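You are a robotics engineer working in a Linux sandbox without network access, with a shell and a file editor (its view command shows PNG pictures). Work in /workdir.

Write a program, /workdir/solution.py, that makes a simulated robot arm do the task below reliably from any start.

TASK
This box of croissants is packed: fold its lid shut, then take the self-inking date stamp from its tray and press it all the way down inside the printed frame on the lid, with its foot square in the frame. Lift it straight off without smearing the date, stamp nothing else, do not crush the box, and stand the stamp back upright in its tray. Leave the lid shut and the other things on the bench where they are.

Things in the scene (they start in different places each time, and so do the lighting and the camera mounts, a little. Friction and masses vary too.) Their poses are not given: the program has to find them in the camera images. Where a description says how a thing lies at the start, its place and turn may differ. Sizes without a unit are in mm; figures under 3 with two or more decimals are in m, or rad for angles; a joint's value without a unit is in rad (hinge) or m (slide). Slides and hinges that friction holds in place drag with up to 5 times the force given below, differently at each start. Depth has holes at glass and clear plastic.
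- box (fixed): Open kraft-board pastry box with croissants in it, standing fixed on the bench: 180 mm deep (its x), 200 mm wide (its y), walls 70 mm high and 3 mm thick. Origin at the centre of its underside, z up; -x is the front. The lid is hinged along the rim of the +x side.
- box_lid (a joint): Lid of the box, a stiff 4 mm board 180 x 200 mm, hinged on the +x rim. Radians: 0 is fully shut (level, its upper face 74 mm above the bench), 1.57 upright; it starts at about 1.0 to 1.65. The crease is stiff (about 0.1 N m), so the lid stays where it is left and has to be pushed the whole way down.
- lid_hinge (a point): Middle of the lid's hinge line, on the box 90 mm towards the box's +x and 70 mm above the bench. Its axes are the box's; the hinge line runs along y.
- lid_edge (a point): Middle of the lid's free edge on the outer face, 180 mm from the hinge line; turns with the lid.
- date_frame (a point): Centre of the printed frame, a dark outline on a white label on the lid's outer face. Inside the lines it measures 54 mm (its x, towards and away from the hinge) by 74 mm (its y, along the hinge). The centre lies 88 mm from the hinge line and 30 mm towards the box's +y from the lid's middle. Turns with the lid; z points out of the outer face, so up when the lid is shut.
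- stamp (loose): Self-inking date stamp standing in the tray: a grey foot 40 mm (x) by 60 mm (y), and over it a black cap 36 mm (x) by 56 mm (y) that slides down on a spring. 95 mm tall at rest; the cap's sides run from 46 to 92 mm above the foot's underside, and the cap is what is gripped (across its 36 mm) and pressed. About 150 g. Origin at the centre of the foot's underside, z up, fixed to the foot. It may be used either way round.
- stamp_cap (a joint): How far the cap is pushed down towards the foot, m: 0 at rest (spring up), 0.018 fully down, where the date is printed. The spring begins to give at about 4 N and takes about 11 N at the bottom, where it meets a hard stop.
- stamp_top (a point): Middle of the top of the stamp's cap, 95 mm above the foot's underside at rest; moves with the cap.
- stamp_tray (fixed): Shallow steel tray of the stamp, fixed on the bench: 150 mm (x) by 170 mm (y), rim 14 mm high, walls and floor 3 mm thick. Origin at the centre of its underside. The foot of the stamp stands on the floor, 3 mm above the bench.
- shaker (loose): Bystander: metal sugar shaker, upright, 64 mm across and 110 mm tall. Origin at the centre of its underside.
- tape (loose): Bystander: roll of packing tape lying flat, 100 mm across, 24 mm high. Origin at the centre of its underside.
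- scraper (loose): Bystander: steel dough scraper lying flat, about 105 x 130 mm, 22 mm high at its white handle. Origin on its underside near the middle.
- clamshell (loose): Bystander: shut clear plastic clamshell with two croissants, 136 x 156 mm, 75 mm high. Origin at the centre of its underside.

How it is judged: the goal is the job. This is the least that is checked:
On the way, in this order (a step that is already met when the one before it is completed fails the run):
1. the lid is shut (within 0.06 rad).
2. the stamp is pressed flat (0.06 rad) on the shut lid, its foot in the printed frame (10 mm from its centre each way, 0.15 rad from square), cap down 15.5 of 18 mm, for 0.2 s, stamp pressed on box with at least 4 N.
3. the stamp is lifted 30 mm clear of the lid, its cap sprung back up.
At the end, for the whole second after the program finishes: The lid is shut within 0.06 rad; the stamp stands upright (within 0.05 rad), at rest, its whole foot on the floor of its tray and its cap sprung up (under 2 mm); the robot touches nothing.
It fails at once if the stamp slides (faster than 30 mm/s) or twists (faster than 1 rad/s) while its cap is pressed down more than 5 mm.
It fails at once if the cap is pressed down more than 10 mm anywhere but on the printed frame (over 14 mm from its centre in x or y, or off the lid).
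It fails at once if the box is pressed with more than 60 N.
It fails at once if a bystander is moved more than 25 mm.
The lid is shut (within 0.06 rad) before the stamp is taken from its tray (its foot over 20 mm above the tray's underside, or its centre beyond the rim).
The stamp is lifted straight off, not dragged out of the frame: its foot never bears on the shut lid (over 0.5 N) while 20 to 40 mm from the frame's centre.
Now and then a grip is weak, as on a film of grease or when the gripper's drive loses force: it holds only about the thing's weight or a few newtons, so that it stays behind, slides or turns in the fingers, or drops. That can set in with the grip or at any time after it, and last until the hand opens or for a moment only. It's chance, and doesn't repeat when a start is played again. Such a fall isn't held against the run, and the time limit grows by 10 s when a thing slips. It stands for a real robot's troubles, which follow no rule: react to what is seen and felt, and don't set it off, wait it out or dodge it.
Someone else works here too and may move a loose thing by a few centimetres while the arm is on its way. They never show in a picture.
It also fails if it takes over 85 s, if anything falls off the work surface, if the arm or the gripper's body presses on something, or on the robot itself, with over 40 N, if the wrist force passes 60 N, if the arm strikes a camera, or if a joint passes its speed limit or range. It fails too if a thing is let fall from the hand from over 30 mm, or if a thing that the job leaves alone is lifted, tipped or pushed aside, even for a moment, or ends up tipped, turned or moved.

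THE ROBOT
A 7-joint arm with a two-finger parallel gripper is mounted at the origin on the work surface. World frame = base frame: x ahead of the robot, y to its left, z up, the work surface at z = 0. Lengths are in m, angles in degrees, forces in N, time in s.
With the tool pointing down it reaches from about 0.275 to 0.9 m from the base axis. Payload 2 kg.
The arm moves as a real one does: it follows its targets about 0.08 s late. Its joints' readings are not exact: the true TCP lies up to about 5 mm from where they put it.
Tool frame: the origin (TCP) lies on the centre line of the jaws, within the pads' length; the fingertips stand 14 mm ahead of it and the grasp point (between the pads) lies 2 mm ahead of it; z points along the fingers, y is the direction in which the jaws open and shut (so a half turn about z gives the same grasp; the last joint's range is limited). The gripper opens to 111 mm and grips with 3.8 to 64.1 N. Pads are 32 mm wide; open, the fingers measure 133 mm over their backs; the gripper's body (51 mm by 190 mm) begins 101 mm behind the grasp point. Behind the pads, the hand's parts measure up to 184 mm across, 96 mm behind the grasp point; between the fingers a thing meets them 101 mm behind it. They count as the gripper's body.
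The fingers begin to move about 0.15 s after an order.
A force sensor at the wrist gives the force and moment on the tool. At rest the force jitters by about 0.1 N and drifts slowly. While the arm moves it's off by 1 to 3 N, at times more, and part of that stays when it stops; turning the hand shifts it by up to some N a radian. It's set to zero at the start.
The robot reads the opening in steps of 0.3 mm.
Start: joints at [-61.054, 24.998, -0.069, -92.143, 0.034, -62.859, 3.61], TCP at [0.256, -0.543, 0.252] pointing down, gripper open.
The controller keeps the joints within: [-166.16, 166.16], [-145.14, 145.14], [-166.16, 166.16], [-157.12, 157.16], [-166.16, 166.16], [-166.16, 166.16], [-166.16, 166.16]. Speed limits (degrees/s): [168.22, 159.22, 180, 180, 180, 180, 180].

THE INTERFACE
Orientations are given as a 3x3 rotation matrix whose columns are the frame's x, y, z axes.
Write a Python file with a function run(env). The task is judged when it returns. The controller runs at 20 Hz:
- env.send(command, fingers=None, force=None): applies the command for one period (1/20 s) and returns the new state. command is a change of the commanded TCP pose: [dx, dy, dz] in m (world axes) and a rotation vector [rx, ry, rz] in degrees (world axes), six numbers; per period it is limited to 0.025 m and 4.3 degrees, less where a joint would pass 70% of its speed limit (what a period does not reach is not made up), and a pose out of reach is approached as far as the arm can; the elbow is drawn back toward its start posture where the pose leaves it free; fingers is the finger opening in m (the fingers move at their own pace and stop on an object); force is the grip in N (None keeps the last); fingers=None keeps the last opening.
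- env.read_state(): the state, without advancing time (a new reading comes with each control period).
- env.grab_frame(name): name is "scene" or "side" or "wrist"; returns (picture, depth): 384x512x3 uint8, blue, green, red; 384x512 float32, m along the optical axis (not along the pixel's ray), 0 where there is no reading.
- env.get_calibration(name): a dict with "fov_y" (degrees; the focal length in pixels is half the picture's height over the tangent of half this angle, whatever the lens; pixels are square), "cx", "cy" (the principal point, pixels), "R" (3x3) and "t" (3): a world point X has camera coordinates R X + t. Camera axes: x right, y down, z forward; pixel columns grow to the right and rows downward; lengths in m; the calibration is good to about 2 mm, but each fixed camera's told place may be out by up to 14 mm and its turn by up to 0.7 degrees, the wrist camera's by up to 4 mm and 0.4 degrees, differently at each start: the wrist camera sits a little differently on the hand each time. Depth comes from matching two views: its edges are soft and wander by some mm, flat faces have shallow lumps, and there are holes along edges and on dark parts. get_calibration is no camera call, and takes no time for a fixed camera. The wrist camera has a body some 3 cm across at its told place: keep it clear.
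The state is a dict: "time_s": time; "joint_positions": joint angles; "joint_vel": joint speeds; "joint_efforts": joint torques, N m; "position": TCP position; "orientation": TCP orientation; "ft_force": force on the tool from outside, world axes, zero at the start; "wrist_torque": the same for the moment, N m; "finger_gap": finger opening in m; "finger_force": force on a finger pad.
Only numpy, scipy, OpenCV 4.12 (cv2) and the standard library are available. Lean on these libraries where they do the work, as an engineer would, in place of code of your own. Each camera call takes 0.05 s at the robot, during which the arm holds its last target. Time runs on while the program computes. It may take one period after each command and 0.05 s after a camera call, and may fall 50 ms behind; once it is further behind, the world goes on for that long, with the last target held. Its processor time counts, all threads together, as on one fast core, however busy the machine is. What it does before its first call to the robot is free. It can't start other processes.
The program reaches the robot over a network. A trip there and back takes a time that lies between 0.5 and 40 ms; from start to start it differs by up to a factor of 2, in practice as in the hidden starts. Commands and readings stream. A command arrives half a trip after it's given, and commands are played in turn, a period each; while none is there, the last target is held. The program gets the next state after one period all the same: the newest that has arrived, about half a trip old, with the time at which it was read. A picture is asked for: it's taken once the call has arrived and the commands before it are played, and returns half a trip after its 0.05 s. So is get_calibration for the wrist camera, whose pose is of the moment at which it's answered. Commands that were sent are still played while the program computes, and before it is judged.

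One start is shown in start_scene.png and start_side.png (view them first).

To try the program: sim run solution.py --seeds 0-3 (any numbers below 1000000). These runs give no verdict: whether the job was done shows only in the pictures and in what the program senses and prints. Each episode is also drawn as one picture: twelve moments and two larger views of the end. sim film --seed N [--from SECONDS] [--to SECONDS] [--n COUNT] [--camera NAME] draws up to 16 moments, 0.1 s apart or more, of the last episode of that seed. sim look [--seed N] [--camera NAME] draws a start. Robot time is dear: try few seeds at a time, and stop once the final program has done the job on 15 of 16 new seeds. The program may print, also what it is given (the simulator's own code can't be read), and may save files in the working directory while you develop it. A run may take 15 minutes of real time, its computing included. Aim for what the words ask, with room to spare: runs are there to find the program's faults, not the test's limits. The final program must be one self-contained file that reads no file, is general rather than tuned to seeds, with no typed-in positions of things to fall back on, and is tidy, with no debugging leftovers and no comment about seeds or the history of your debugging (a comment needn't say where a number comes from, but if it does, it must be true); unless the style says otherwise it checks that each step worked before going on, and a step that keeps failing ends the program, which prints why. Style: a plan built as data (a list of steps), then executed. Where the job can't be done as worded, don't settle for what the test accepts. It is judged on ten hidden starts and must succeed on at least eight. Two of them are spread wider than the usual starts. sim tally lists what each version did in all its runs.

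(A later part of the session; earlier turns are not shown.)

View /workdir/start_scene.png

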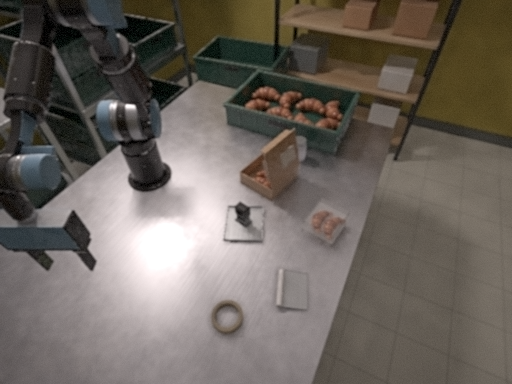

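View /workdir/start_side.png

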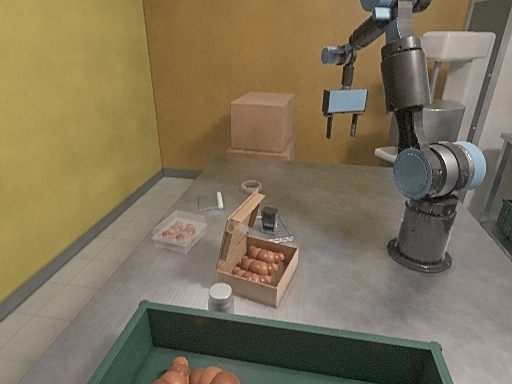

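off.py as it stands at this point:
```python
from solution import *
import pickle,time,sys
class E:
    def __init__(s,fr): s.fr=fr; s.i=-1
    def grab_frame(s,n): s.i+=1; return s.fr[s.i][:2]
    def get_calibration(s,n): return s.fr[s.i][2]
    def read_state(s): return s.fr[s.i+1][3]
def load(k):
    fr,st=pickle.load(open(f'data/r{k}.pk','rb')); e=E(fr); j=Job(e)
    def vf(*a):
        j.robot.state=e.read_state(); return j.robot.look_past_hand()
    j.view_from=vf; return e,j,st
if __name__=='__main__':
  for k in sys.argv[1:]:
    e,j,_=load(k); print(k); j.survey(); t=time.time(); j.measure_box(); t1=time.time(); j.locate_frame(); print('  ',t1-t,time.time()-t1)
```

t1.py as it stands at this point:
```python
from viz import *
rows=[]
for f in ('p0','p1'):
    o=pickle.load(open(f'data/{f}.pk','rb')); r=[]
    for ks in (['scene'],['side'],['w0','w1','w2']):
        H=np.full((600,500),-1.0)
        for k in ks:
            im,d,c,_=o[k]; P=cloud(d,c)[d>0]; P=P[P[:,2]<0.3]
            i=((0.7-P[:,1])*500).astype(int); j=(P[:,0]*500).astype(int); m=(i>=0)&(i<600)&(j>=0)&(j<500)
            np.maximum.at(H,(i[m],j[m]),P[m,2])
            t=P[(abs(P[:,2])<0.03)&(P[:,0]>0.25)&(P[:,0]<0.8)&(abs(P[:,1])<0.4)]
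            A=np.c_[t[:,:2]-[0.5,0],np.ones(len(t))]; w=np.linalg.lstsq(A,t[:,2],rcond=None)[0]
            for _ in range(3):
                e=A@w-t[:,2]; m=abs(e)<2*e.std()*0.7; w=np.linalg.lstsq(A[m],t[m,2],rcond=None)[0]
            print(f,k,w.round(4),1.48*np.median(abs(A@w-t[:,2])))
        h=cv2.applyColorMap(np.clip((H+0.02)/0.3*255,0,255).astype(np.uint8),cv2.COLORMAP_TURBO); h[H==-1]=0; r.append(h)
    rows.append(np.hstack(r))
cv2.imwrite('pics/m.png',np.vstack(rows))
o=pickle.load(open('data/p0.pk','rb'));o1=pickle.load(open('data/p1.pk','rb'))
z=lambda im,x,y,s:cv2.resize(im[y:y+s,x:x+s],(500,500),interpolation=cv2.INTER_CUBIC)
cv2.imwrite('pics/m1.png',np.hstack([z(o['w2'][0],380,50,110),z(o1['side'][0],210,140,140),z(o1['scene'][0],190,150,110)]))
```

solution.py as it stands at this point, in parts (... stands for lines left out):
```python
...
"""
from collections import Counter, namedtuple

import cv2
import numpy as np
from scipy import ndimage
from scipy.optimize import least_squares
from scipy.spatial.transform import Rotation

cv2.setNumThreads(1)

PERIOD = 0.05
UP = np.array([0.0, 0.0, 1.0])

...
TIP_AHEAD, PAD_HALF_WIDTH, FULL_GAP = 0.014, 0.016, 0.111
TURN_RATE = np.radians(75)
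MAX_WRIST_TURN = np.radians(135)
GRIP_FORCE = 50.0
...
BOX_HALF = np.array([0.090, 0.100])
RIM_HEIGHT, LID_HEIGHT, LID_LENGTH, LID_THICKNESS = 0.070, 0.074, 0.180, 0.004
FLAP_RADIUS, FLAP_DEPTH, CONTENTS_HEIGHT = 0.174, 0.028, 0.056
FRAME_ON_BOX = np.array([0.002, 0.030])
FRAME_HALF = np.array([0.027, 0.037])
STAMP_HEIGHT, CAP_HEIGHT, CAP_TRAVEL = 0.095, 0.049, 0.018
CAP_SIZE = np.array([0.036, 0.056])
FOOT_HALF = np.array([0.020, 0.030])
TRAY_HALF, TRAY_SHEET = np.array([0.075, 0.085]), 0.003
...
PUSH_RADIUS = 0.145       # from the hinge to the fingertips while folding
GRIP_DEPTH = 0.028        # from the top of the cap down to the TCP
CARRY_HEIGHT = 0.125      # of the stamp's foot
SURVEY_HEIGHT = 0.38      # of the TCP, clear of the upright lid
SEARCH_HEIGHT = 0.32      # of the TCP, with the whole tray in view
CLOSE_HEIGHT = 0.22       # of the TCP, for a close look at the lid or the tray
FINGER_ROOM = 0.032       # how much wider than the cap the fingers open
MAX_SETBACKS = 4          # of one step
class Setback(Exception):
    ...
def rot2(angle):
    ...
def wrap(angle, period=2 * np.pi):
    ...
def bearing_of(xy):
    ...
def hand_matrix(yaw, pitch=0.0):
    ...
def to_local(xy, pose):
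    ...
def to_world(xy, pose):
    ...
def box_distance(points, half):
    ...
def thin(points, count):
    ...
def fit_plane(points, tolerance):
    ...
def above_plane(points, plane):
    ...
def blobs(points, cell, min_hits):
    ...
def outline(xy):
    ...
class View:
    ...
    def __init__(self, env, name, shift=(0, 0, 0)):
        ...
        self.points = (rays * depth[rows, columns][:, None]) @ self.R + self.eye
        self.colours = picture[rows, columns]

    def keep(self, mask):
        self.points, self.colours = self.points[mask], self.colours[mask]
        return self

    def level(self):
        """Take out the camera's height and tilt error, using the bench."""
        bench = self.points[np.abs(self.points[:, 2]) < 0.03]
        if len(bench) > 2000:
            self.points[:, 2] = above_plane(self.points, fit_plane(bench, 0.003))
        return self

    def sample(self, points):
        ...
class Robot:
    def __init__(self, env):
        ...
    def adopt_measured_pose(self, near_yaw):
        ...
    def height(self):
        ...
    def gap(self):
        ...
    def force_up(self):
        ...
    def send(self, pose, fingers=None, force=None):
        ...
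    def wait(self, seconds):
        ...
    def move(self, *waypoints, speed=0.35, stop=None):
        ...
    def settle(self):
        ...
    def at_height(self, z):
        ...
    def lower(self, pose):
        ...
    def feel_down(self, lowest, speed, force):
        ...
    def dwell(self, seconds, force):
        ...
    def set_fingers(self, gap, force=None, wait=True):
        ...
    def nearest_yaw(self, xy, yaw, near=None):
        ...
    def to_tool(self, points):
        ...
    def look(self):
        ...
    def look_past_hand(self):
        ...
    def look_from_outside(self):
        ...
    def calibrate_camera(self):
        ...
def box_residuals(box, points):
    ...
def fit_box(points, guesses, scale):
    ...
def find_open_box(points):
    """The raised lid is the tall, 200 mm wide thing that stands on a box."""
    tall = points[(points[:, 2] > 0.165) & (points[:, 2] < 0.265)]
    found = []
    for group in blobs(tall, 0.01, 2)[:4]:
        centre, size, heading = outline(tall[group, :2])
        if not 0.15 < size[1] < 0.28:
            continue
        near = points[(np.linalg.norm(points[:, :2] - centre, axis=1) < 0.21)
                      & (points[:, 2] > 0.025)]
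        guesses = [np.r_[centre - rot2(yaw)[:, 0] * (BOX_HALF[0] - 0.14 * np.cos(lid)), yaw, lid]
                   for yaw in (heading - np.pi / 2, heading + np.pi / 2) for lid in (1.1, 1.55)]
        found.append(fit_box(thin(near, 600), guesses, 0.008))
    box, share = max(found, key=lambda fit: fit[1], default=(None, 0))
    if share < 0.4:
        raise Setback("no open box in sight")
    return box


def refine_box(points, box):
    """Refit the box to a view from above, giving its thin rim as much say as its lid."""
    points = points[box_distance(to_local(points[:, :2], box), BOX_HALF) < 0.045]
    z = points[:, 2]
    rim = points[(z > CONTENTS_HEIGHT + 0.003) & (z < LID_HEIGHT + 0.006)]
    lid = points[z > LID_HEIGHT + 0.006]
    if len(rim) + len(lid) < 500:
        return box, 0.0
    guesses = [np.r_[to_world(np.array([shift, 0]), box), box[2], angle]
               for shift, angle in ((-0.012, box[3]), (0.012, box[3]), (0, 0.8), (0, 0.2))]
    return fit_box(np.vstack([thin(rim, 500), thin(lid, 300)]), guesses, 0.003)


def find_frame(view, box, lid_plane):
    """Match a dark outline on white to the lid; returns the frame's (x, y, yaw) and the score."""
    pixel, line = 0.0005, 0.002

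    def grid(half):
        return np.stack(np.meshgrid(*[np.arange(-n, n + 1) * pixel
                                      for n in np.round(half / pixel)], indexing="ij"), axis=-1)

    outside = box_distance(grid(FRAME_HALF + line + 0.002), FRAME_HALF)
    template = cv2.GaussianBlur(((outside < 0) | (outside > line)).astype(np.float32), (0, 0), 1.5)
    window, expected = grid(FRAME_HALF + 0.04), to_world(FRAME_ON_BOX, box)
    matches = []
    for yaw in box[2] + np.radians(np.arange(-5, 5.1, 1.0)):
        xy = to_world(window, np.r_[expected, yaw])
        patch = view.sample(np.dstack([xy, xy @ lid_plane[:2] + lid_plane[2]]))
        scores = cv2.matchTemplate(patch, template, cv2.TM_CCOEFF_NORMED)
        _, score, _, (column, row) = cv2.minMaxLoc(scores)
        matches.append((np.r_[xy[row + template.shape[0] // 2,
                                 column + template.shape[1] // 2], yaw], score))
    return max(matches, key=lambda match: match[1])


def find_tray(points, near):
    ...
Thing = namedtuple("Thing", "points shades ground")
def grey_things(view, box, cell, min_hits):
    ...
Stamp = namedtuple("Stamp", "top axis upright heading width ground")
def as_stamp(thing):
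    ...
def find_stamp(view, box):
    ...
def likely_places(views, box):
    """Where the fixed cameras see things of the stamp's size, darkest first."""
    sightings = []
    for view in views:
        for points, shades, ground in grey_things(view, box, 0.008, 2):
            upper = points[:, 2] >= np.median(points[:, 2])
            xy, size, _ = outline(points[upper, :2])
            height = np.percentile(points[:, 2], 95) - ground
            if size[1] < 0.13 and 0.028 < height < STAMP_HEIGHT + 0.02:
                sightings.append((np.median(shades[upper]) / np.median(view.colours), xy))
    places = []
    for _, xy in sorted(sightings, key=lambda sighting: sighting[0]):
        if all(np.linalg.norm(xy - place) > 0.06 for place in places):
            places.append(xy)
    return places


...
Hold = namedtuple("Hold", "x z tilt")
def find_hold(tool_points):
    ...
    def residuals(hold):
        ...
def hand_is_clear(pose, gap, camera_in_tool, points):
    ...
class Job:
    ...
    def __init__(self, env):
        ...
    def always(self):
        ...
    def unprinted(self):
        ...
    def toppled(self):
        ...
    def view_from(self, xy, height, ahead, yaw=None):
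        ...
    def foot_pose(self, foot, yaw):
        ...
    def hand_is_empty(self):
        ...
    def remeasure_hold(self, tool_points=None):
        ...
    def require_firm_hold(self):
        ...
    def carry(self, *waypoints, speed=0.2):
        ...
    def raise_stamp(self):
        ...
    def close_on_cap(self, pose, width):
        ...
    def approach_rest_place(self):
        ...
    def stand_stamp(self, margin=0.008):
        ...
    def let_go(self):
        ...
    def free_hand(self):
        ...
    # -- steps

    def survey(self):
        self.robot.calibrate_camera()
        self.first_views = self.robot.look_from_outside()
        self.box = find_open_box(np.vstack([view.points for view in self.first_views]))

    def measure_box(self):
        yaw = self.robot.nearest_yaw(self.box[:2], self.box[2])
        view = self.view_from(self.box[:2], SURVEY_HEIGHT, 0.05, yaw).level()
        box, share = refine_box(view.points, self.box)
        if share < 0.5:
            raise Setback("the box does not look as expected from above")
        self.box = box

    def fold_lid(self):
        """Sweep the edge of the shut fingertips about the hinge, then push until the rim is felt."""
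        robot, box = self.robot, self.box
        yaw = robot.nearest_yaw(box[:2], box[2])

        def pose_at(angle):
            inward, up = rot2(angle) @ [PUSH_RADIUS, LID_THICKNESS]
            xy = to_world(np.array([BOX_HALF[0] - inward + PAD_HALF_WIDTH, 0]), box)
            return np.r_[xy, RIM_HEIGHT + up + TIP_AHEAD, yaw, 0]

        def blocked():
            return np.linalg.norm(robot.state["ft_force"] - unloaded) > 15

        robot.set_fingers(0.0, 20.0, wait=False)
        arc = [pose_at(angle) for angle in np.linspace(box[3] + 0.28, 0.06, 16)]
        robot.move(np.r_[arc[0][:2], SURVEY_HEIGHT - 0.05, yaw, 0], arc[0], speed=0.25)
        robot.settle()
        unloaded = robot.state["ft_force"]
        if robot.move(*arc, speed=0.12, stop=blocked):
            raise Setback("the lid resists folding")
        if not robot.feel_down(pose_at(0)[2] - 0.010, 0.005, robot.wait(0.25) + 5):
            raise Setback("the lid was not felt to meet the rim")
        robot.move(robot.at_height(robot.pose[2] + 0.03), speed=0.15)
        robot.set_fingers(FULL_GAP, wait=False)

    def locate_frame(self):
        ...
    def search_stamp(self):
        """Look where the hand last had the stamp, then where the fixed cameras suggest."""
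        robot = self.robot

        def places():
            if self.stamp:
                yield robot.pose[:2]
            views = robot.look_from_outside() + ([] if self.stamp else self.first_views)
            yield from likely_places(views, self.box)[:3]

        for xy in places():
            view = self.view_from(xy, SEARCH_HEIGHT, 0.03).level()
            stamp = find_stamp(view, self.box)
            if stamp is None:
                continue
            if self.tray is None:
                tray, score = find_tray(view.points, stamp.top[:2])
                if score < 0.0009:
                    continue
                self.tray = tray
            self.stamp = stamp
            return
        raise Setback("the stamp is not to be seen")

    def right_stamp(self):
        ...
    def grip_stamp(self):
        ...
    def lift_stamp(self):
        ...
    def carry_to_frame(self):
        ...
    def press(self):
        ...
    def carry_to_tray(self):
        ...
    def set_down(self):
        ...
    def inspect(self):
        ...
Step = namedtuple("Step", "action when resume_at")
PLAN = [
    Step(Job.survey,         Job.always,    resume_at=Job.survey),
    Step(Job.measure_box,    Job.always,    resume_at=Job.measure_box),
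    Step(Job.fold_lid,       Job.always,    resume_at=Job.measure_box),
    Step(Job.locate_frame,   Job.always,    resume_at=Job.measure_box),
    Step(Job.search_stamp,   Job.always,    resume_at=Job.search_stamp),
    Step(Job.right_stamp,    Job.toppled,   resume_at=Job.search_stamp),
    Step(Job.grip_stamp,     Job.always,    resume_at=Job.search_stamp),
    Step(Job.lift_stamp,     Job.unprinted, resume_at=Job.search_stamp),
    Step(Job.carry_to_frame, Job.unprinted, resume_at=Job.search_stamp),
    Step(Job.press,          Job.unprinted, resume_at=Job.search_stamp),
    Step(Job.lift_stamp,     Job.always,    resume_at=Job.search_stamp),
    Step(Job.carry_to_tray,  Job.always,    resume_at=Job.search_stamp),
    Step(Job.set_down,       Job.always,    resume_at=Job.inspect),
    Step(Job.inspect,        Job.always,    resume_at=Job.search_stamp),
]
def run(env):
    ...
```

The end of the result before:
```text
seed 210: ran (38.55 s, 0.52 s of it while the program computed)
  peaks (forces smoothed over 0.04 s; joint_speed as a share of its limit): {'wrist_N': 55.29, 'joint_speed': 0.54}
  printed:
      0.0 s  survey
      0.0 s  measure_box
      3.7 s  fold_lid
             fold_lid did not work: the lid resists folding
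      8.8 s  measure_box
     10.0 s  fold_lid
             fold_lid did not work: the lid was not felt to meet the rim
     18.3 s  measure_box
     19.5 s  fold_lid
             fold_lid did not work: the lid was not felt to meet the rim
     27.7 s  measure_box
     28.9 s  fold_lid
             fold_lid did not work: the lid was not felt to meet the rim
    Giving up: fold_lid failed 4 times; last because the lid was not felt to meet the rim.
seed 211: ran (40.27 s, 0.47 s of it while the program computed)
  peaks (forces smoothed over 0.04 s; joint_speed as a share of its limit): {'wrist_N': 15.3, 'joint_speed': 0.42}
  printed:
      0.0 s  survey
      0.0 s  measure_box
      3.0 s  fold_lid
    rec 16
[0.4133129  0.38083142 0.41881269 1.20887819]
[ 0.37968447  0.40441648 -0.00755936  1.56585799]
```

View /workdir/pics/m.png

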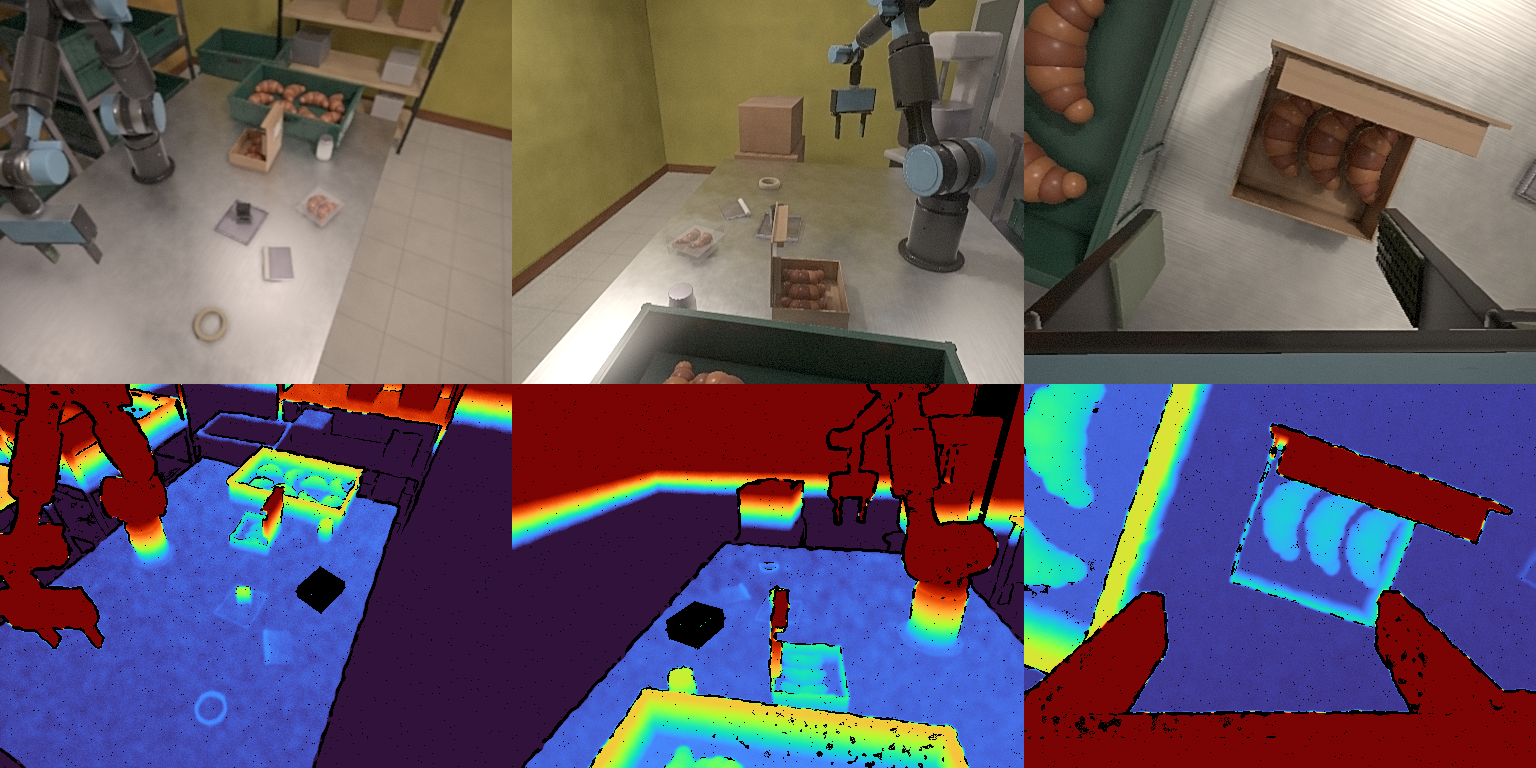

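```bash
cd /workdir; python3 - <<'E'
s=open('solution.py').read()
def rep(a,b,n=1):
    global s
    assert s.count(a)==n,(a,s.count(a)); s=s.replace(a,b)
rep("from scipy.spatial.transform","from scipy.spatial import cKDTree\nfrom scipy.spatial.transform")
rep('''    def level(self):''','''    def brown_points(self):
        """The points that are redder than green, as kraft board and pastry are."""
        return self.points[self.colours[:, 2] > 1.1 * self.colours[:, 1]]

    def level(self):''')
rep('''        near = points[(np.linalg.norm(points[:, :2] - centre, axis=1) < 0.21)
                      & (points[:, 2] > 0.025)]
''','''        from_lid = np.abs(to_local(points[:, :2], np.r_[centre, heading]))
        near = points[np.all(from_lid < [BOX_HALF[1] + 0.03, 0.2], axis=1) & (points[:, 2] > 0.025)]
''')
rep("np.vstack([view.points for view in self.first_views])","np.vstack([view.brown_points() for view in self.first_views])")
a=s.index("def refine_box"); b=s.index("def find_frame")
s=s[:a]+'''def refine_box(points, box):
    """Refit the box to a view from above; also whether the view bears the fit out."""
    points = points[box_distance(to_local(points[:, :2], box), BOX_HALF) < 0.045]
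    z = points[:, 2]
    rim = points[(z > CONTENTS_HEIGHT + 0.003) & (z < LID_HEIGHT + 0.006)]
    lid = points[z > LID_HEIGHT + 0.006]
    if len(rim) + len(lid) < 500:
        raise Setback("the box is not under the hand")
    guesses = [np.r_[to_world(np.array([shift, 0]), box), box[2], angle]
               for shift, angle in ((-0.012, box[3]), (0.012, box[3]), (0, 0.8), (0, 0.2))]
    # Thinned apart, so that the narrow rim has as much say as the lid.
    box, share = fit_box(np.vstack([thin(rim, 500), thin(lid, 300)]), guesses, 0.003)
    front = np.c_[np.full(20, -BOX_HALF[0]), np.linspace(-BOX_HALF[1], BOX_HALF[1], 20)]
    gaps, _ = cKDTree(points[z > 0.045, :2]).query(to_world(front, box))
    print("   refine", box.round(3), round(share, 2), np.mean(gaps < 0.008))  # DEV
    return box, share > 0.7 and np.mean(gaps < 0.008) > 0.7


'''+s[b:]
a=s.index("    def measure_box"); b=s.index("    def fold_lid")
s=s[:a]+'''    def measure_box(self):
        """Look from above until the box is confirmed where it was thought to be."""
        for _ in range(3):
            guess = self.box
            yaw = self.robot.nearest_yaw(guess[:2], guess[2])
            view = self.view_from(guess[:2], SURVEY_HEIGHT, 0.04, yaw).level()
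            self.box, sound = refine_box(view.brown_points(), guess)
            shift = self.box - guess
            if sound and np.linalg.norm(shift[:2]) < 0.03 and abs(shift[2]) < 0.15:
                return
        raise Setback("the box does not look as expected from above")

'''+s[b:]
open('solution.py','w').write(s)
E
cat > off4.py <<'E'
from off import *
for k in sys.argv[1:]:
    e,j,_=load(k); j.survey(); print(k,j.box.round(3),end='')
    refine_box(j.view_from().level().brown_points(),j.box)
E
python3 off4.py 2 3 4 5 6 7 8 9 10 11 12 14 15 16
```

```text
2 [0.521 0.251 0.34  1.518]   refine [0.524 0.254 0.32  1.511] 0.97 1.0
3 [ 0.512 -0.086 -0.303  1.403]   refine [ 0.507 -0.097 -0.286  1.432] 0.97 1.0
4 [ 0.52  -0.278 -0.089  1.64 ]   refine [ 0.515 -0.282 -0.084  1.534] 0.97 1.0
5 [ 0.388  0.213 -0.144  1.622]   refine [ 0.392  0.214 -0.149  1.485] 0.99 1.0
6 [0.528 0.105 0.067 1.383]   refine [0.53  0.104 0.061 1.388] 0.96 1.0
7 [ 0.516 -0.239 -0.29   1.509]   refine [ 0.523 -0.238 -0.288  1.531] 0.97 1.0
8 [ 0.571  0.121 -0.204  1.28 ]   refine [ 0.569  0.118 -0.182  1.304] 0.96 1.0
9 [ 0.506 -0.09   0.225  1.144]   refine [ 0.49  -0.082  0.203  1.142] 0.98 1.0
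10 [0.486 0.237 0.177 1.538]   refine [0.493 0.232 0.198 1.538] 0.97 1.0
11 [ 0.523 -0.192 -0.237  1.475]   refine [ 0.517 -0.204 -0.242  1.492] 0.98 1.0
12 [ 0.366 -0.242 -0.34   1.17 ]   refine [ 0.363 -0.246 -0.332  1.19 ] 0.97 1.0
14 [ 0.572  0.223 -0.201  1.183]   refine [ 0.569  0.218 -0.224  1.174] 0.95 1.0
15 [ 0.429 -0.265 -0.252  1.538]   refine [ 0.427 -0.269 -0.26   1.529] 0.98 1.0
16 [0.378 0.296 0.079 1.578]   refine [0.384 0.295 0.088 1.56 ] 0.96 1.0
```

```bash
cd /workdir; (cat solution.py rec.py; cat <<'E'
def _c(j): print('   survey',j.box.round(3))
def _d(j): print('   places',[p.round(2).tolist() for p in likely_places(j.first_views,j.box)])
PLAN[:]=[PLAN[0],Step(_c,Job.always,None),PLAN[1],Step(_d,Job.always,None)]
E
) > dev.py; sim run dev.py --seeds 300-323 | grep -E "^seed.*ran|survey \[|refine|places|not work|Trace|Error|rec" | sed 's/ (.*//' | tr -s ' ' | tr '\n' ' ' | sed 's/seed/\nseed/g'
```

```text

seed 300: ran  survey [ 0.522 0.143 -0.168 1.618]  refine [ 0.524 0.148 -0.171 1.618] 0.97 1.0  places [[0.52, -0.23], [0.61, 0.39]]  rec 19 
seed 301: ran  survey [0.478 0.161 0.339 1.464]  refine [0.475 0.153 0.306 1.44 ] 0.95 1.0  places [[0.46, -0.25], [0.63, 0.39]]  rec 18 
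seed 302: ran  survey [0.37 0.251 0.037 1.093]  refine [0.362 0.251 0.035 1.09 ] 0.99 1.0  places [[0.46, -0.09], [0.6, 0.42]]  rec 17 
seed 303: ran  survey [ 0.591 0.126 -0.122 1.401]  refine [ 0.598 0.124 -0.157 1.367] 0.95 1.0  places [[0.55, -0.19], [0.66, 0.37]]  rec 20 
seed 304: ran  survey [ 0.445 -0.239 0.111 1.039]  refine [ 0.449 -0.235 0.091 1.042] 0.98 1.0  places [[0.54, 0.11], [0.57, 0.39]]  rec 21 
seed 305: ran  survey [0.544 0.133 0.055 1.01 ]  refine [0.548 0.144 0.037 1.013] 0.98 1.0  places [[0.59, -0.07], [0.59, 0.37]]  rec 22 
seed 306: ran  survey [0.514 0.103 0.259 1.085]  refine [0.521 0.111 0.253 1.08 ] 0.97 1.0  places [[0.5, -0.23], [0.64, 0.35]]  rec 23 
seed 307: ran  survey [ 0.55 -0.109 0.283 1.075]  refine [ 0.565 -0.112 0.29 1.073] 0.98 1.0  places [[0.39, 0.15], [0.65, 0.43]]  rec 24 
seed 308: ran  survey [0.399 0.271 0.05 1.321]  refine [0.409 0.266 0.009 1.296] 0.96 1.0  places [[0.52, -0.24], [0.6, 0.4]]  rec 26 
seed 309: ran  survey [ 0.582 -0.269 0.083 1.4 ]  refine [ 0.57 -0.273 0.08 1.411] 0.96 1.0  places [[0.51, 0.27], [0.58, 0.42]]  rec 27 
seed 310: ran  survey [ 0.382 -0.161 0.131 1.205]  refine [ 0.397 -0.158 0.131 1.211] 0.96 1.0  places [[0.39, 0.22], [0.58, 0.42]]  rec 25 
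seed 311: ran  survey [ 0.573 -0.221 0.144 1.077]  refine [ 0.569 -0.222 0.139 1.073] 0.98 1.0  places [[0.41, 0.25], [0.57, 0.44]]  rec 28 
seed 312: ran  survey [ 0.417 -0.096 -0.347 1.194]  refine [ 0.427 -0.1 -0.332 1.211] 0.97 1.0  places [[0.44, 0.21], [0.68, 0.37]]  rec 29 
seed 313: ran  survey [ 0.564 -0.251 -0.079 1.625]  refine [ 0.562 -0.247 -0.063 1.633] 0.97 1.0  places [[0.43, 0.25], [0.66, 0.39]]  rec 30 
seed 314: ran  survey [0.534 0.155 0.044 1.496]  refine [0.535 0.151 0.048 1.519] 0.97 1.0  places [[0.5, -0.1], [0.62, 0.11], [0.66, 0.42]]  rec 31 
seed 315: ran  survey [ 0.621 -0.078 0.168 1.171]  refine [ 0.613 -0.081 0.165 1.161] 0.97 1.0  places [[0.64, 0.29]]  rec 32 
seed 316: ran  survey [ 0.526 -0.185 0.002 1.63 ]  refine [ 0.536 -0.184 0.011 1.52 ] 0.97 1.0  places [[0.21, 0.87], [0.56, 0.16], [0.61, 0.4]]  rec 33 
seed 317: ran  survey [0.551 0.17 0.243 1.431]  refine [0.55 0.179 0.216 1.403] 0.96 1.0  places [[0.46, -0.08], [0.59, 0.41]]  rec 35 
seed 318: ran  survey [ 0.432 -0.076 -0.286 1.491]  refine [ 0.43 -0.081 -0.279 1.507] 0.97 1.0  places [[0.42, 0.16], [0.63, 0.42]]  rec 34 
seed 319: ran  survey [ 0.572 0.241 -0.157 1.121]  refine [ 0.579 0.249 -0.153 1.13 ] 0.97 1.0  places [[0.44, -0.24]]  rec 36 
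seed 320: ran  survey [0.393 0.157 0.103 1.134]  refine [0.393 0.166 0.103 1.132] 0.98 1.0  places [[0.53, -0.05], [0.68, 0.36]]  rec 37 
seed 321: ran  survey [0.464 0.106 0.183 1.267]  refine [0.469 0.114 0.159 1.271] 0.96 1.0  places [[0.64, -0.23], [0.62, 0.39]]  rec 39 
seed 322: ran  survey [ 0.413 0.161 -0.177 1.429]  refine [ 0.415 0.167 -0.169 1.439] 0.95 1.0  places [[0.47, -0.1], [0.59, 0.41]]  rec 38 
seed 323: ran  survey [0.459 0.136 0.163 1.373]  refine [0.466 0.13 0.17 1.349] 0.94 1.0  places [[0.5, -0.13], [0.54, 0.43]]  rec 40
```

```bash
cd /workdir; python3 - <<'E'
s=open('solution.py').read()
s=''.join(l for l in s.splitlines(True) if '# DEV' not in l)
def rep(a,b,n=1):
    global s
    assert s.count(a)==n,(a,s.count(a)); s=s.replace(a,b)
rep("of the stamp's size, darkest first.","of the stamp's size; dark and near the box first.")
rep('''            if size[1] < 0.13 and 0.028 < height < STAMP_HEIGHT + 0.02:
                sightings.append((np.median(shades[upper]) / np.median(view.colours), xy))
''','''            if size[1] < 0.13 and 0.028 < height < STAMP_HEIGHT + 0.02 and np.hypot(*xy) < 0.82:
                brightness = np.median(shades[upper]) / np.median(view.colours)
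                sightings.append((brightness + 0.6 * np.linalg.norm(xy - box[:2]), xy))
''')
rep('''            view = self.view_from(xy, SEARCH_HEIGHT, 0.03).level()
''','''            try:
                view = self.view_from(xy, SEARCH_HEIGHT, 0.03).level()
            except Setback:
                continue
''')
open('solution.py','w').write(s)
E
cat > off5.py <<'E'
from off import *
for k in sys.argv[1:]:
    e,j,_=load(k); j.survey(); print(k,[p.round(2).tolist() for p in likely_places(j.first_views,j.box)])
E
python3 off5.py $(seq 16 40) 2 8 11 | paste - - -
for s in 210 315-316; do sim run solution.py --seeds $s; done > out4.txt;  grep -vE "^ +[0-9.]+ s  [a-z_]+$|printed:" out4.txt
```

```text
16 [[0.51, -0.07], [0.67, 0.42]]	17 [[0.46, -0.09], [0.6, 0.42]]	18 [[0.46, -0.25], [0.63, 0.39]]
19 [[0.52, -0.23], [0.61, 0.39]]	20 [[0.55, -0.19], [0.66, 0.37]]	21 [[0.54, 0.11], [0.57, 0.39]]
22 [[0.59, -0.07], [0.59, 0.37]]	23 [[0.5, -0.23], [0.64, 0.35]]	24 [[0.39, 0.15], [0.65, 0.43]]
25 [[0.39, 0.22], [0.58, 0.42]]	26 [[0.52, -0.24], [0.6, 0.4]]	27 [[0.51, 0.27], [0.58, 0.42]]
28 [[0.41, 0.25], [0.57, 0.44]]	29 [[0.44, 0.21], [0.68, 0.37]]	30 [[0.43, 0.25], [0.66, 0.39]]
31 [[0.5, -0.1], [0.62, 0.11], [0.66, 0.42]]	32 [[0.64, 0.29]]	33 [[0.56, 0.16], [0.61, 0.4]]
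34 [[0.42, 0.16], [0.63, 0.42]]	35 [[0.46, -0.08], [0.59, 0.41]]	36 [[0.44, -0.24]]
37 [[0.53, -0.05], [0.68, 0.36]]	38 [[0.47, -0.1], [0.59, 0.41]]	39 [[0.64, -0.23], [0.62, 0.39]]
40 [[0.5, -0.13], [0.54, 0.43]]	2 [[0.58, 0.43], [0.54, -0.05]]	8 [[0.42, -0.17], [0.62, 0.43]]
11 [[0.44, 0.1], [0.65, 0.45]]		
seed 210: ran (40.65 s, 0.46 s of it while the program computed)
  peaks (forces smoothed over 0.04 s; joint_speed as a share of its limit): {'wrist_N': 17.81, 'joint_speed': 0.42}
             cap down 18.0 mm at 14 N
             stamp upright, 47 mm from the tray's rim
     39.3 s  done: lid shut, date printed, stamp in its tray.
seed 210 drawn, picture: /workdir/pics/film_66_210.png
1 run
seed 315: ran (40.09 s, 0.4 s of it while the program computed)
  peaks (forces smoothed over 0.04 s; joint_speed as a share of its limit): {'wrist_N': 18.24, 'joint_speed': 0.42}
             cap down 18.3 mm at 18 N
             stamp upright, 49 mm from the tray's rim
     38.7 s  done: lid shut, date printed, stamp in its tray.
seed 316: ran (39.66 s, 0.42 s of it while the program computed)
  peaks (forces smoothed over 0.04 s; joint_speed as a share of its limit): {'wrist_N': 14.8, 'joint_speed': 0.42}
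             cap down 18.4 mm at 14 N
             stamp upright, 43 mm from the tray's rim
     38.3 s  done: lid shut, date printed, stamp in its tray.
seed 315 drawn, picture: /workdir/pics/film_68_315.png
seed 316 drawn, picture: /workdir/pics/film_68_316.png
2 run
```

```bash
cd /workdir; md5sum solution.py; sim run solution.py --seeds 400-415 > out5.txt; grep -vE "^ +[0-9.]+ s  [a-z_]+$|printed:|drawn" out5.txt | sed 's/(forces.*limit)//'
```

```text
1b3f8b54c80d8ee3c652b70874a8607b  solution.py
seed 400: ran (39.02 s, 0.48 s of it while the program computed)
  peaks : {'wrist_N': 15.96, 'joint_speed': 0.4}
             cap down 18.0 mm at 14 N
             stamp upright, 49 mm from the tray's rim
     37.7 s  done: lid shut, date printed, stamp in its tray.
seed 401: ran (37.33 s, 0.46 s of it while the program computed)
  peaks : {'wrist_N': 19.58, 'joint_speed': 0.45}
             cap down 18.3 mm at 16 N
             stamp upright, 48 mm from the tray's rim
     36.0 s  done: lid shut, date printed, stamp in its tray.
seed 402: ran (38.84 s, 0.47 s of it while the program computed)
  peaks : {'wrist_N': 17.59, 'joint_speed': 0.41}
             cap down 18.3 mm at 15 N
             stamp upright, 40 mm from the tray's rim
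     37.5 s  done: lid shut, date printed, stamp in its tray.
seed 403: ran (39.41 s, 0.47 s of it while the program computed)
  peaks : {'wrist_N': 17.98, 'joint_speed': 0.41}
             cap down 18.0 mm at 15 N
             stamp upright, 49 mm from the tray's rim
     38.1 s  done: lid shut, date printed, stamp in its tray.
seed 404: ran (39.46 s, 0.42 s of it while the program computed)
  peaks : {'wrist_N': 23.16, 'joint_speed': 0.42}
             cap down 18.5 mm at 17 N
             stamp upright, 49 mm from the tray's rim
     38.1 s  done: lid shut, date printed, stamp in its tray.
seed 405: ran (38.49 s, 0.38 s of it while the program computed)
  peaks : {'wrist_N': 17.48, 'joint_speed': 0.4}
             cap down 18.0 mm at 16 N
             stamp upright, 45 mm from the tray's rim
     37.1 s  done: lid shut, date printed, stamp in its tray.
seed 406: ran (38.69 s, 0.47 s of it while the program computed)
  peaks : {'wrist_N': 15.43, 'joint_speed': 0.42}
             cap down 18.5 mm at 15 N
             stamp upright, 41 mm from the tray's rim
     37.3 s  done: lid shut, date printed, stamp in its tray.
seed 407: ran (38.24 s, 0.41 s of it while the program computed)
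  peaks : {'wrist_N': 25.04, 'joint_speed': 0.44}
             cap down 18.2 mm at 19 N
             stamp upright, 44 mm from the tray's rim
     36.9 s  done: lid shut, date printed, stamp in its tray.
seed 408: ran (38.03 s, 0.43 s of it while the program computed)
  peaks : {'wrist_N': 23.51, 'joint_speed': 0.43}
             cap down 18.1 mm at 18 N
             stamp upright, 41 mm from the tray's rim
     36.7 s  done: lid shut, date printed, stamp in its tray.
seed 409: ran (37.73 s, 0.38 s of it while the program computed)
  peaks : {'wrist_N': 23.38, 'joint_speed': 0.42}
             cap down 18.3 mm at 17 N
             stamp upright, 46 mm from the tray's rim
     36.4 s  done: lid shut, date printed, stamp in its tray.
seed 410: ran (39.56 s, 0.48 s of it while the program computed)
  peaks : {'wrist_N': 15.12, 'joint_speed': 0.42}
             cap down 18.3 mm at 16 N
             stamp upright, 49 mm from the tray's rim
     38.2 s  done: lid shut, date printed, stamp in its tray.
seed 411: ran (40.13 s, 0.43 s of it while the program computed)
  peaks : {'wrist_N': 16.4, 'joint_speed': 0.42}
             cap down 17.6 mm at 14 N
             stamp upright, 42 mm from the tray's rim
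     38.8 s  done: lid shut, date printed, stamp in its tray.
seed 412: ran (39.23 s, 0.45 s of it while the program computed)
  peaks : {'wrist_N': 15.92, 'joint_speed': 0.44}
             cap down 18.3 mm at 14 N
             stamp upright, 43 mm from the tray's rim
     37.9 s  done: lid shut, date printed, stamp in its tray.
seed 413: ran (38.21 s, 0.46 s of it while the program computed)
  peaks : {'wrist_N': 20.93, 'joint_speed': 0.42}
             cap down 18.3 mm at 21 N
             stamp upright, 50 mm from the tray's rim
     36.9 s  done: lid shut, date printed, stamp in its tray.
seed 414: ran (39.23 s, 0.43 s of it while the program computed)
  peaks : {'wrist_N': 19.47, 'joint_speed': 0.43}
             cap down 17.7 mm at 18 N
             stamp upright, 49 mm from the tray's rim
     37.9 s  done: lid shut, date printed, stamp in its tray.
seed 415: ran (35.89 s, 0.47 s of it while the program computed)
  peaks : {'wrist_N': 23.45, 'joint_speed': 0.44}
             cap down 18.1 mm at 20 N
             stamp upright, 42 mm from the tray's rim
     34.5 s  done: lid shut, date printed, stamp in its tray.
16 run
```

```bash
cd /workdir; python3 - <<'E'
import re,subprocess,cv2,numpy as np,glob
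txt=open('out5.txt').read(); P=[];Ee=[]
for blk in re.split(r'(?=seed \d+: ran)',txt)[1:]:
    sd=re.match(r'seed (\d+)',blk)[1]
    t=float(re.search(r'cap down.*\n\s*([\d.]+) s',blk)[1])-0.8
    o=subprocess.run(f'sim film --seed {sd} --from {t:.1f} --to {t+0.1:.1f} --n 2 --camera wrist',shell=True,capture_output=True,text=True).stdout
    im=cv2.imread(o.split()[-1]); 
    if not P: print(im.shape); cv2.imwrite('pics/one.png',im)
    P.append(im)
    f=cv2.imread(re.search(rf'seed {sd} drawn, picture: (\S+)',txt)[1]); Ee.append(cv2.resize(f[675+130:675+400,600+120:600+480],(400,300)))
import pickle; pickle.dump(P,open('/tmp/P.pk','wb'))
cv2.imwrite('pics/m1.png',np.vstack([np.hstack(Ee[i:i+4]) for i in range(0,16,4)]))
E
```

View /workdir/pics/one.png

View /workdir/pics/m1.png

```text
(450, 1200, 3)
```

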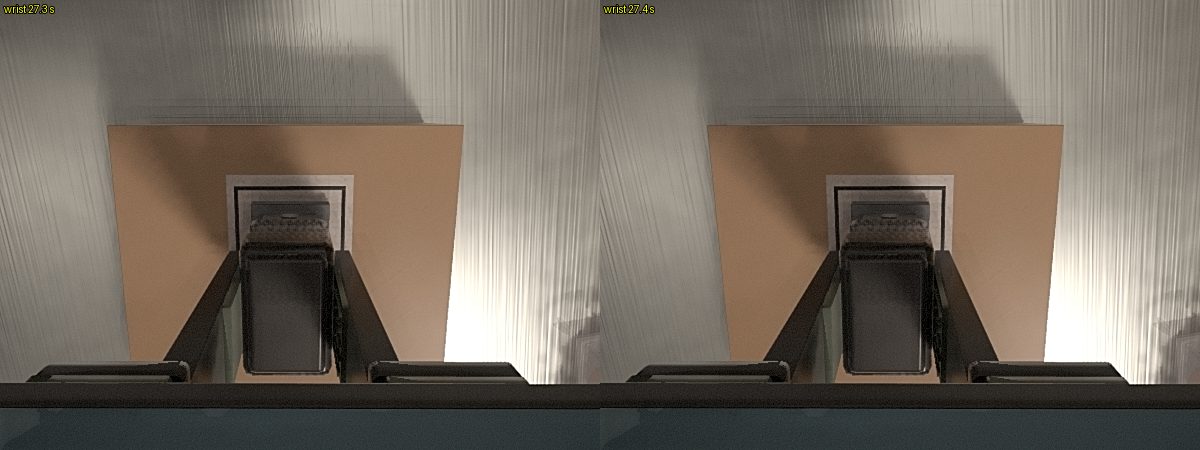

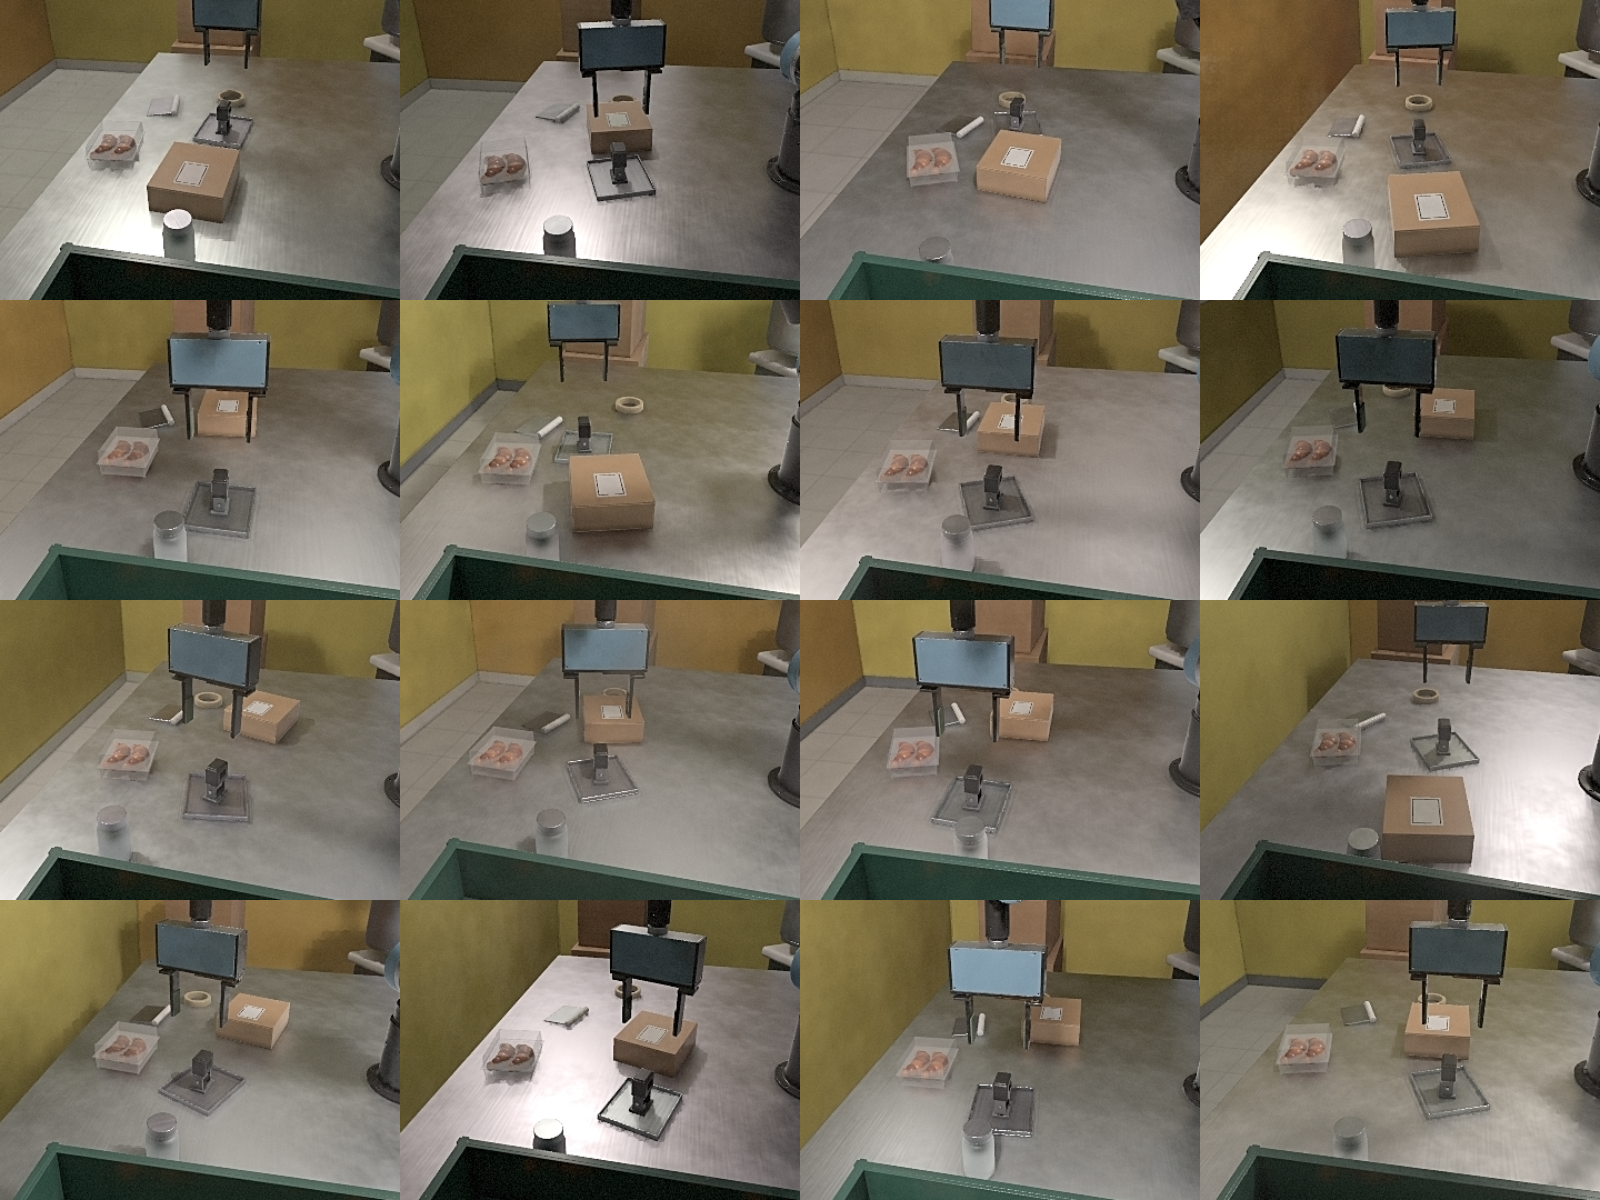

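```bash
cd /workdir; python3 -c "
import pickle,cv2,numpy as np
P=[cv2.resize((255*(p[140:290,190:390]/255.)**0.7).astype(np.uint8),(400,300)) for p in pickle.load(open('/tmp/P.pk','rb'))]
cv2.imwrite('pics/m.png',np.vstack([np.hstack(P[i:i+4]) for i in range(0,16,4)]))"; sim tally; grep -nE "DEV|DBG|seed|open\(" solution.py; md5sum solution.py; mkdir -p dev_files; mv data dev.py fa.py fb.py ta.py tb.py t?.py off*.py v?.py viz.py probe.py rec.py fault.py topple.py sheet.py out?.txt dev_files/; rm -rf __pycache__; ls
```

View /workdir/pics/m.png

```text
versions 1-2: 4 runs
version 3, dev.py: 4 runs, on seeds 3-6; peak wrist force 19 N, highest fall 0 mm, largest shift of a thing to be left alone 0 mm
version 4, fa.py: 1 runs, on seeds 7; peak wrist force 17 N, highest fall 0 mm, largest shift of a thing to be left alone 0 mm
version 5, fb.py: 2 runs, on seeds 8-9; peak wrist force 18 N, highest fall 93 mm, largest shift of a thing to be left alone 0 mm
version 6, ta.py: 1 runs, on seeds 10; peak wrist force 22 N, highest fall 33 mm, largest shift of a thing to be left alone 0 mm
version 7, tb.py: 1 runs, on seeds 11; peak wrist force 13 N, highest fall 34 mm, largest shift of a thing to be left alone 0 mm
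version 8, tb.py: 2 runs, on seeds 11-12; peak wrist force 20 N, highest fall 31 mm, largest shift of a thing to be left alone 0 mm
version 9, solution.py: 8 runs, on seeds 100-107; peak wrist force 29 N, highest fall 0 mm, largest shift of a thing to be left alone 0 mm
version 10, dev.py: 1 runs, on seeds 104; peak wrist force 29 N, highest fall 0 mm, largest shift of a thing to be left alone 0 mm
version 11, solution.py: 16 runs, on seeds 200-215; peak wrist force 55 N, highest fall 0 mm, largest shift of a thing to be left alone 0 mm
version 12, dev.py: 1 runs, on seeds 210; peak wrist force 2 N, highest fall 0 mm, largest shift of a thing to be left alone 0 mm
version 13, dev.py: 24 runs, on seeds 300-323; peak wrist force 2 N, highest fall 0 mm, largest shift of a thing to be left alone 0 mm
version 14, solution.py as it stands: 19 runs, on seeds 210,315-316,400-415; peak wrist force 25 N, highest fall 0 mm, largest shift of a thing to be left alone 0 mm
1b3f8b54c80d8ee3c652b70874a8607b  solution.py
dev_files
pics
solution.py
start_scene.png
start_side.png
mv: cannot stat 'ta.py': No such file or directory
mv: cannot stat 'tb.py': No such file or directory
```

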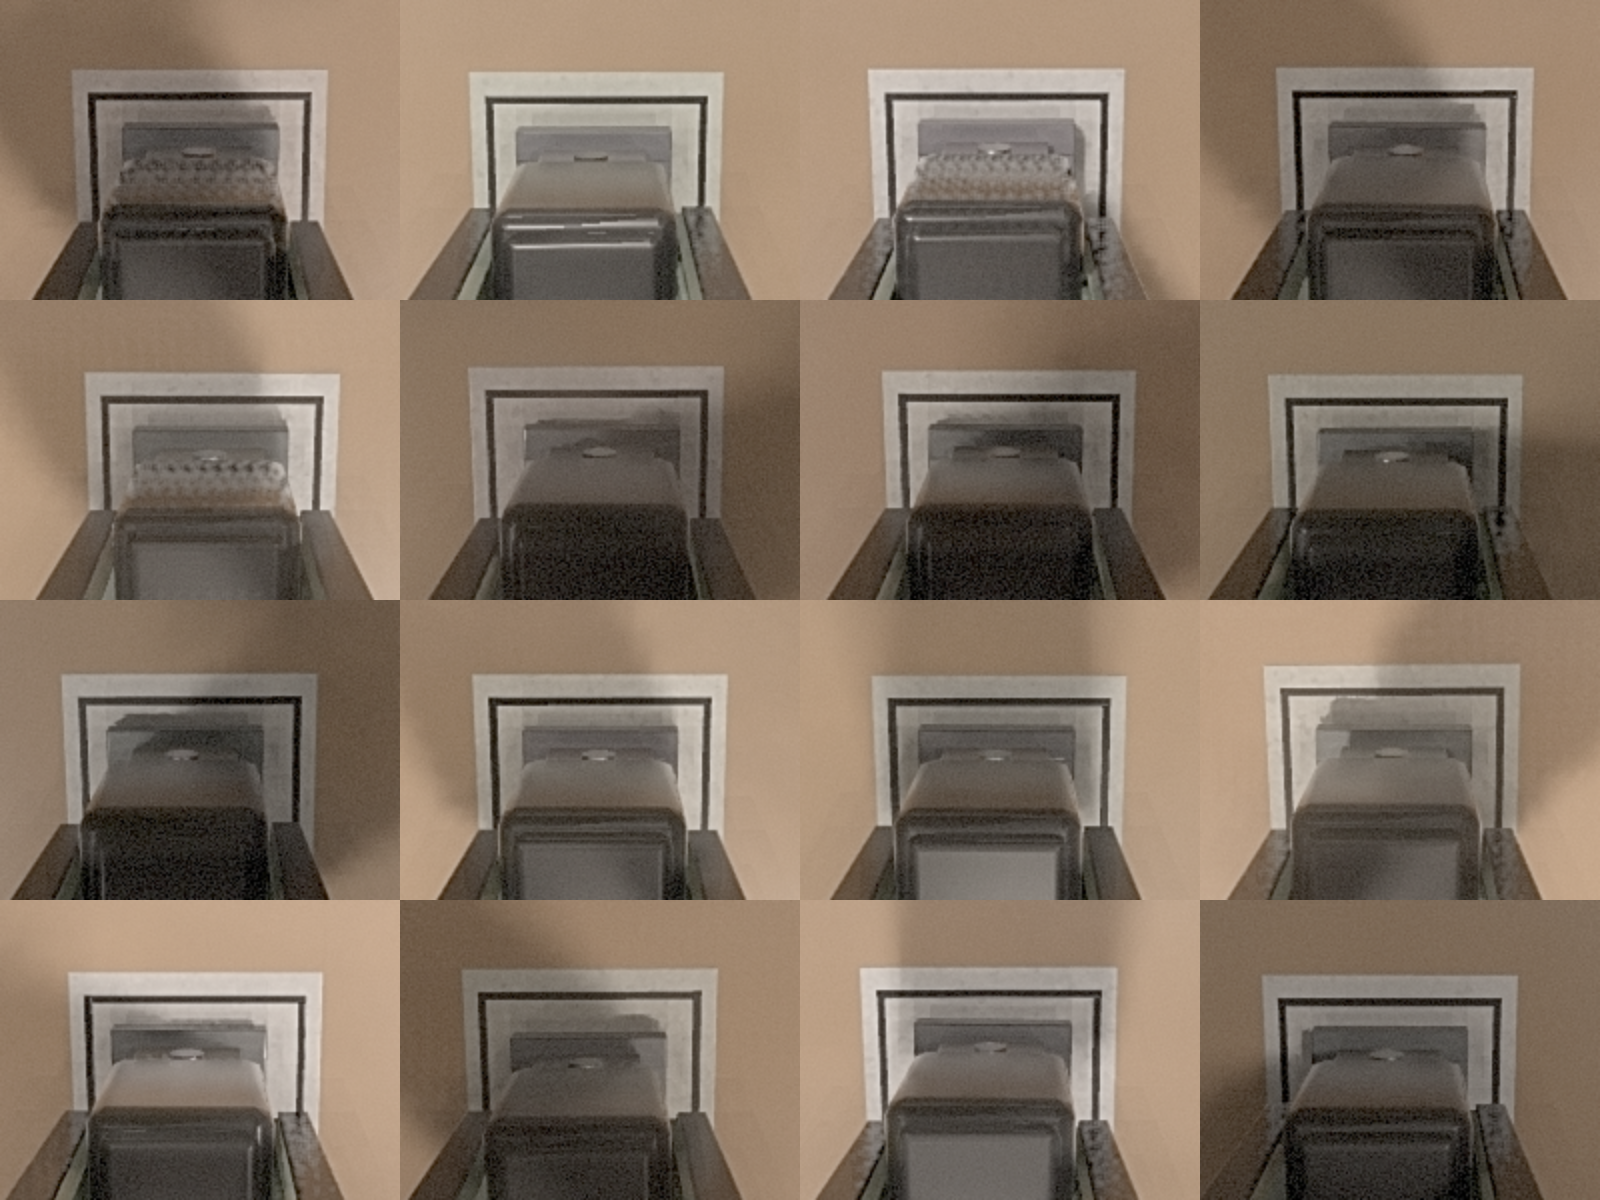

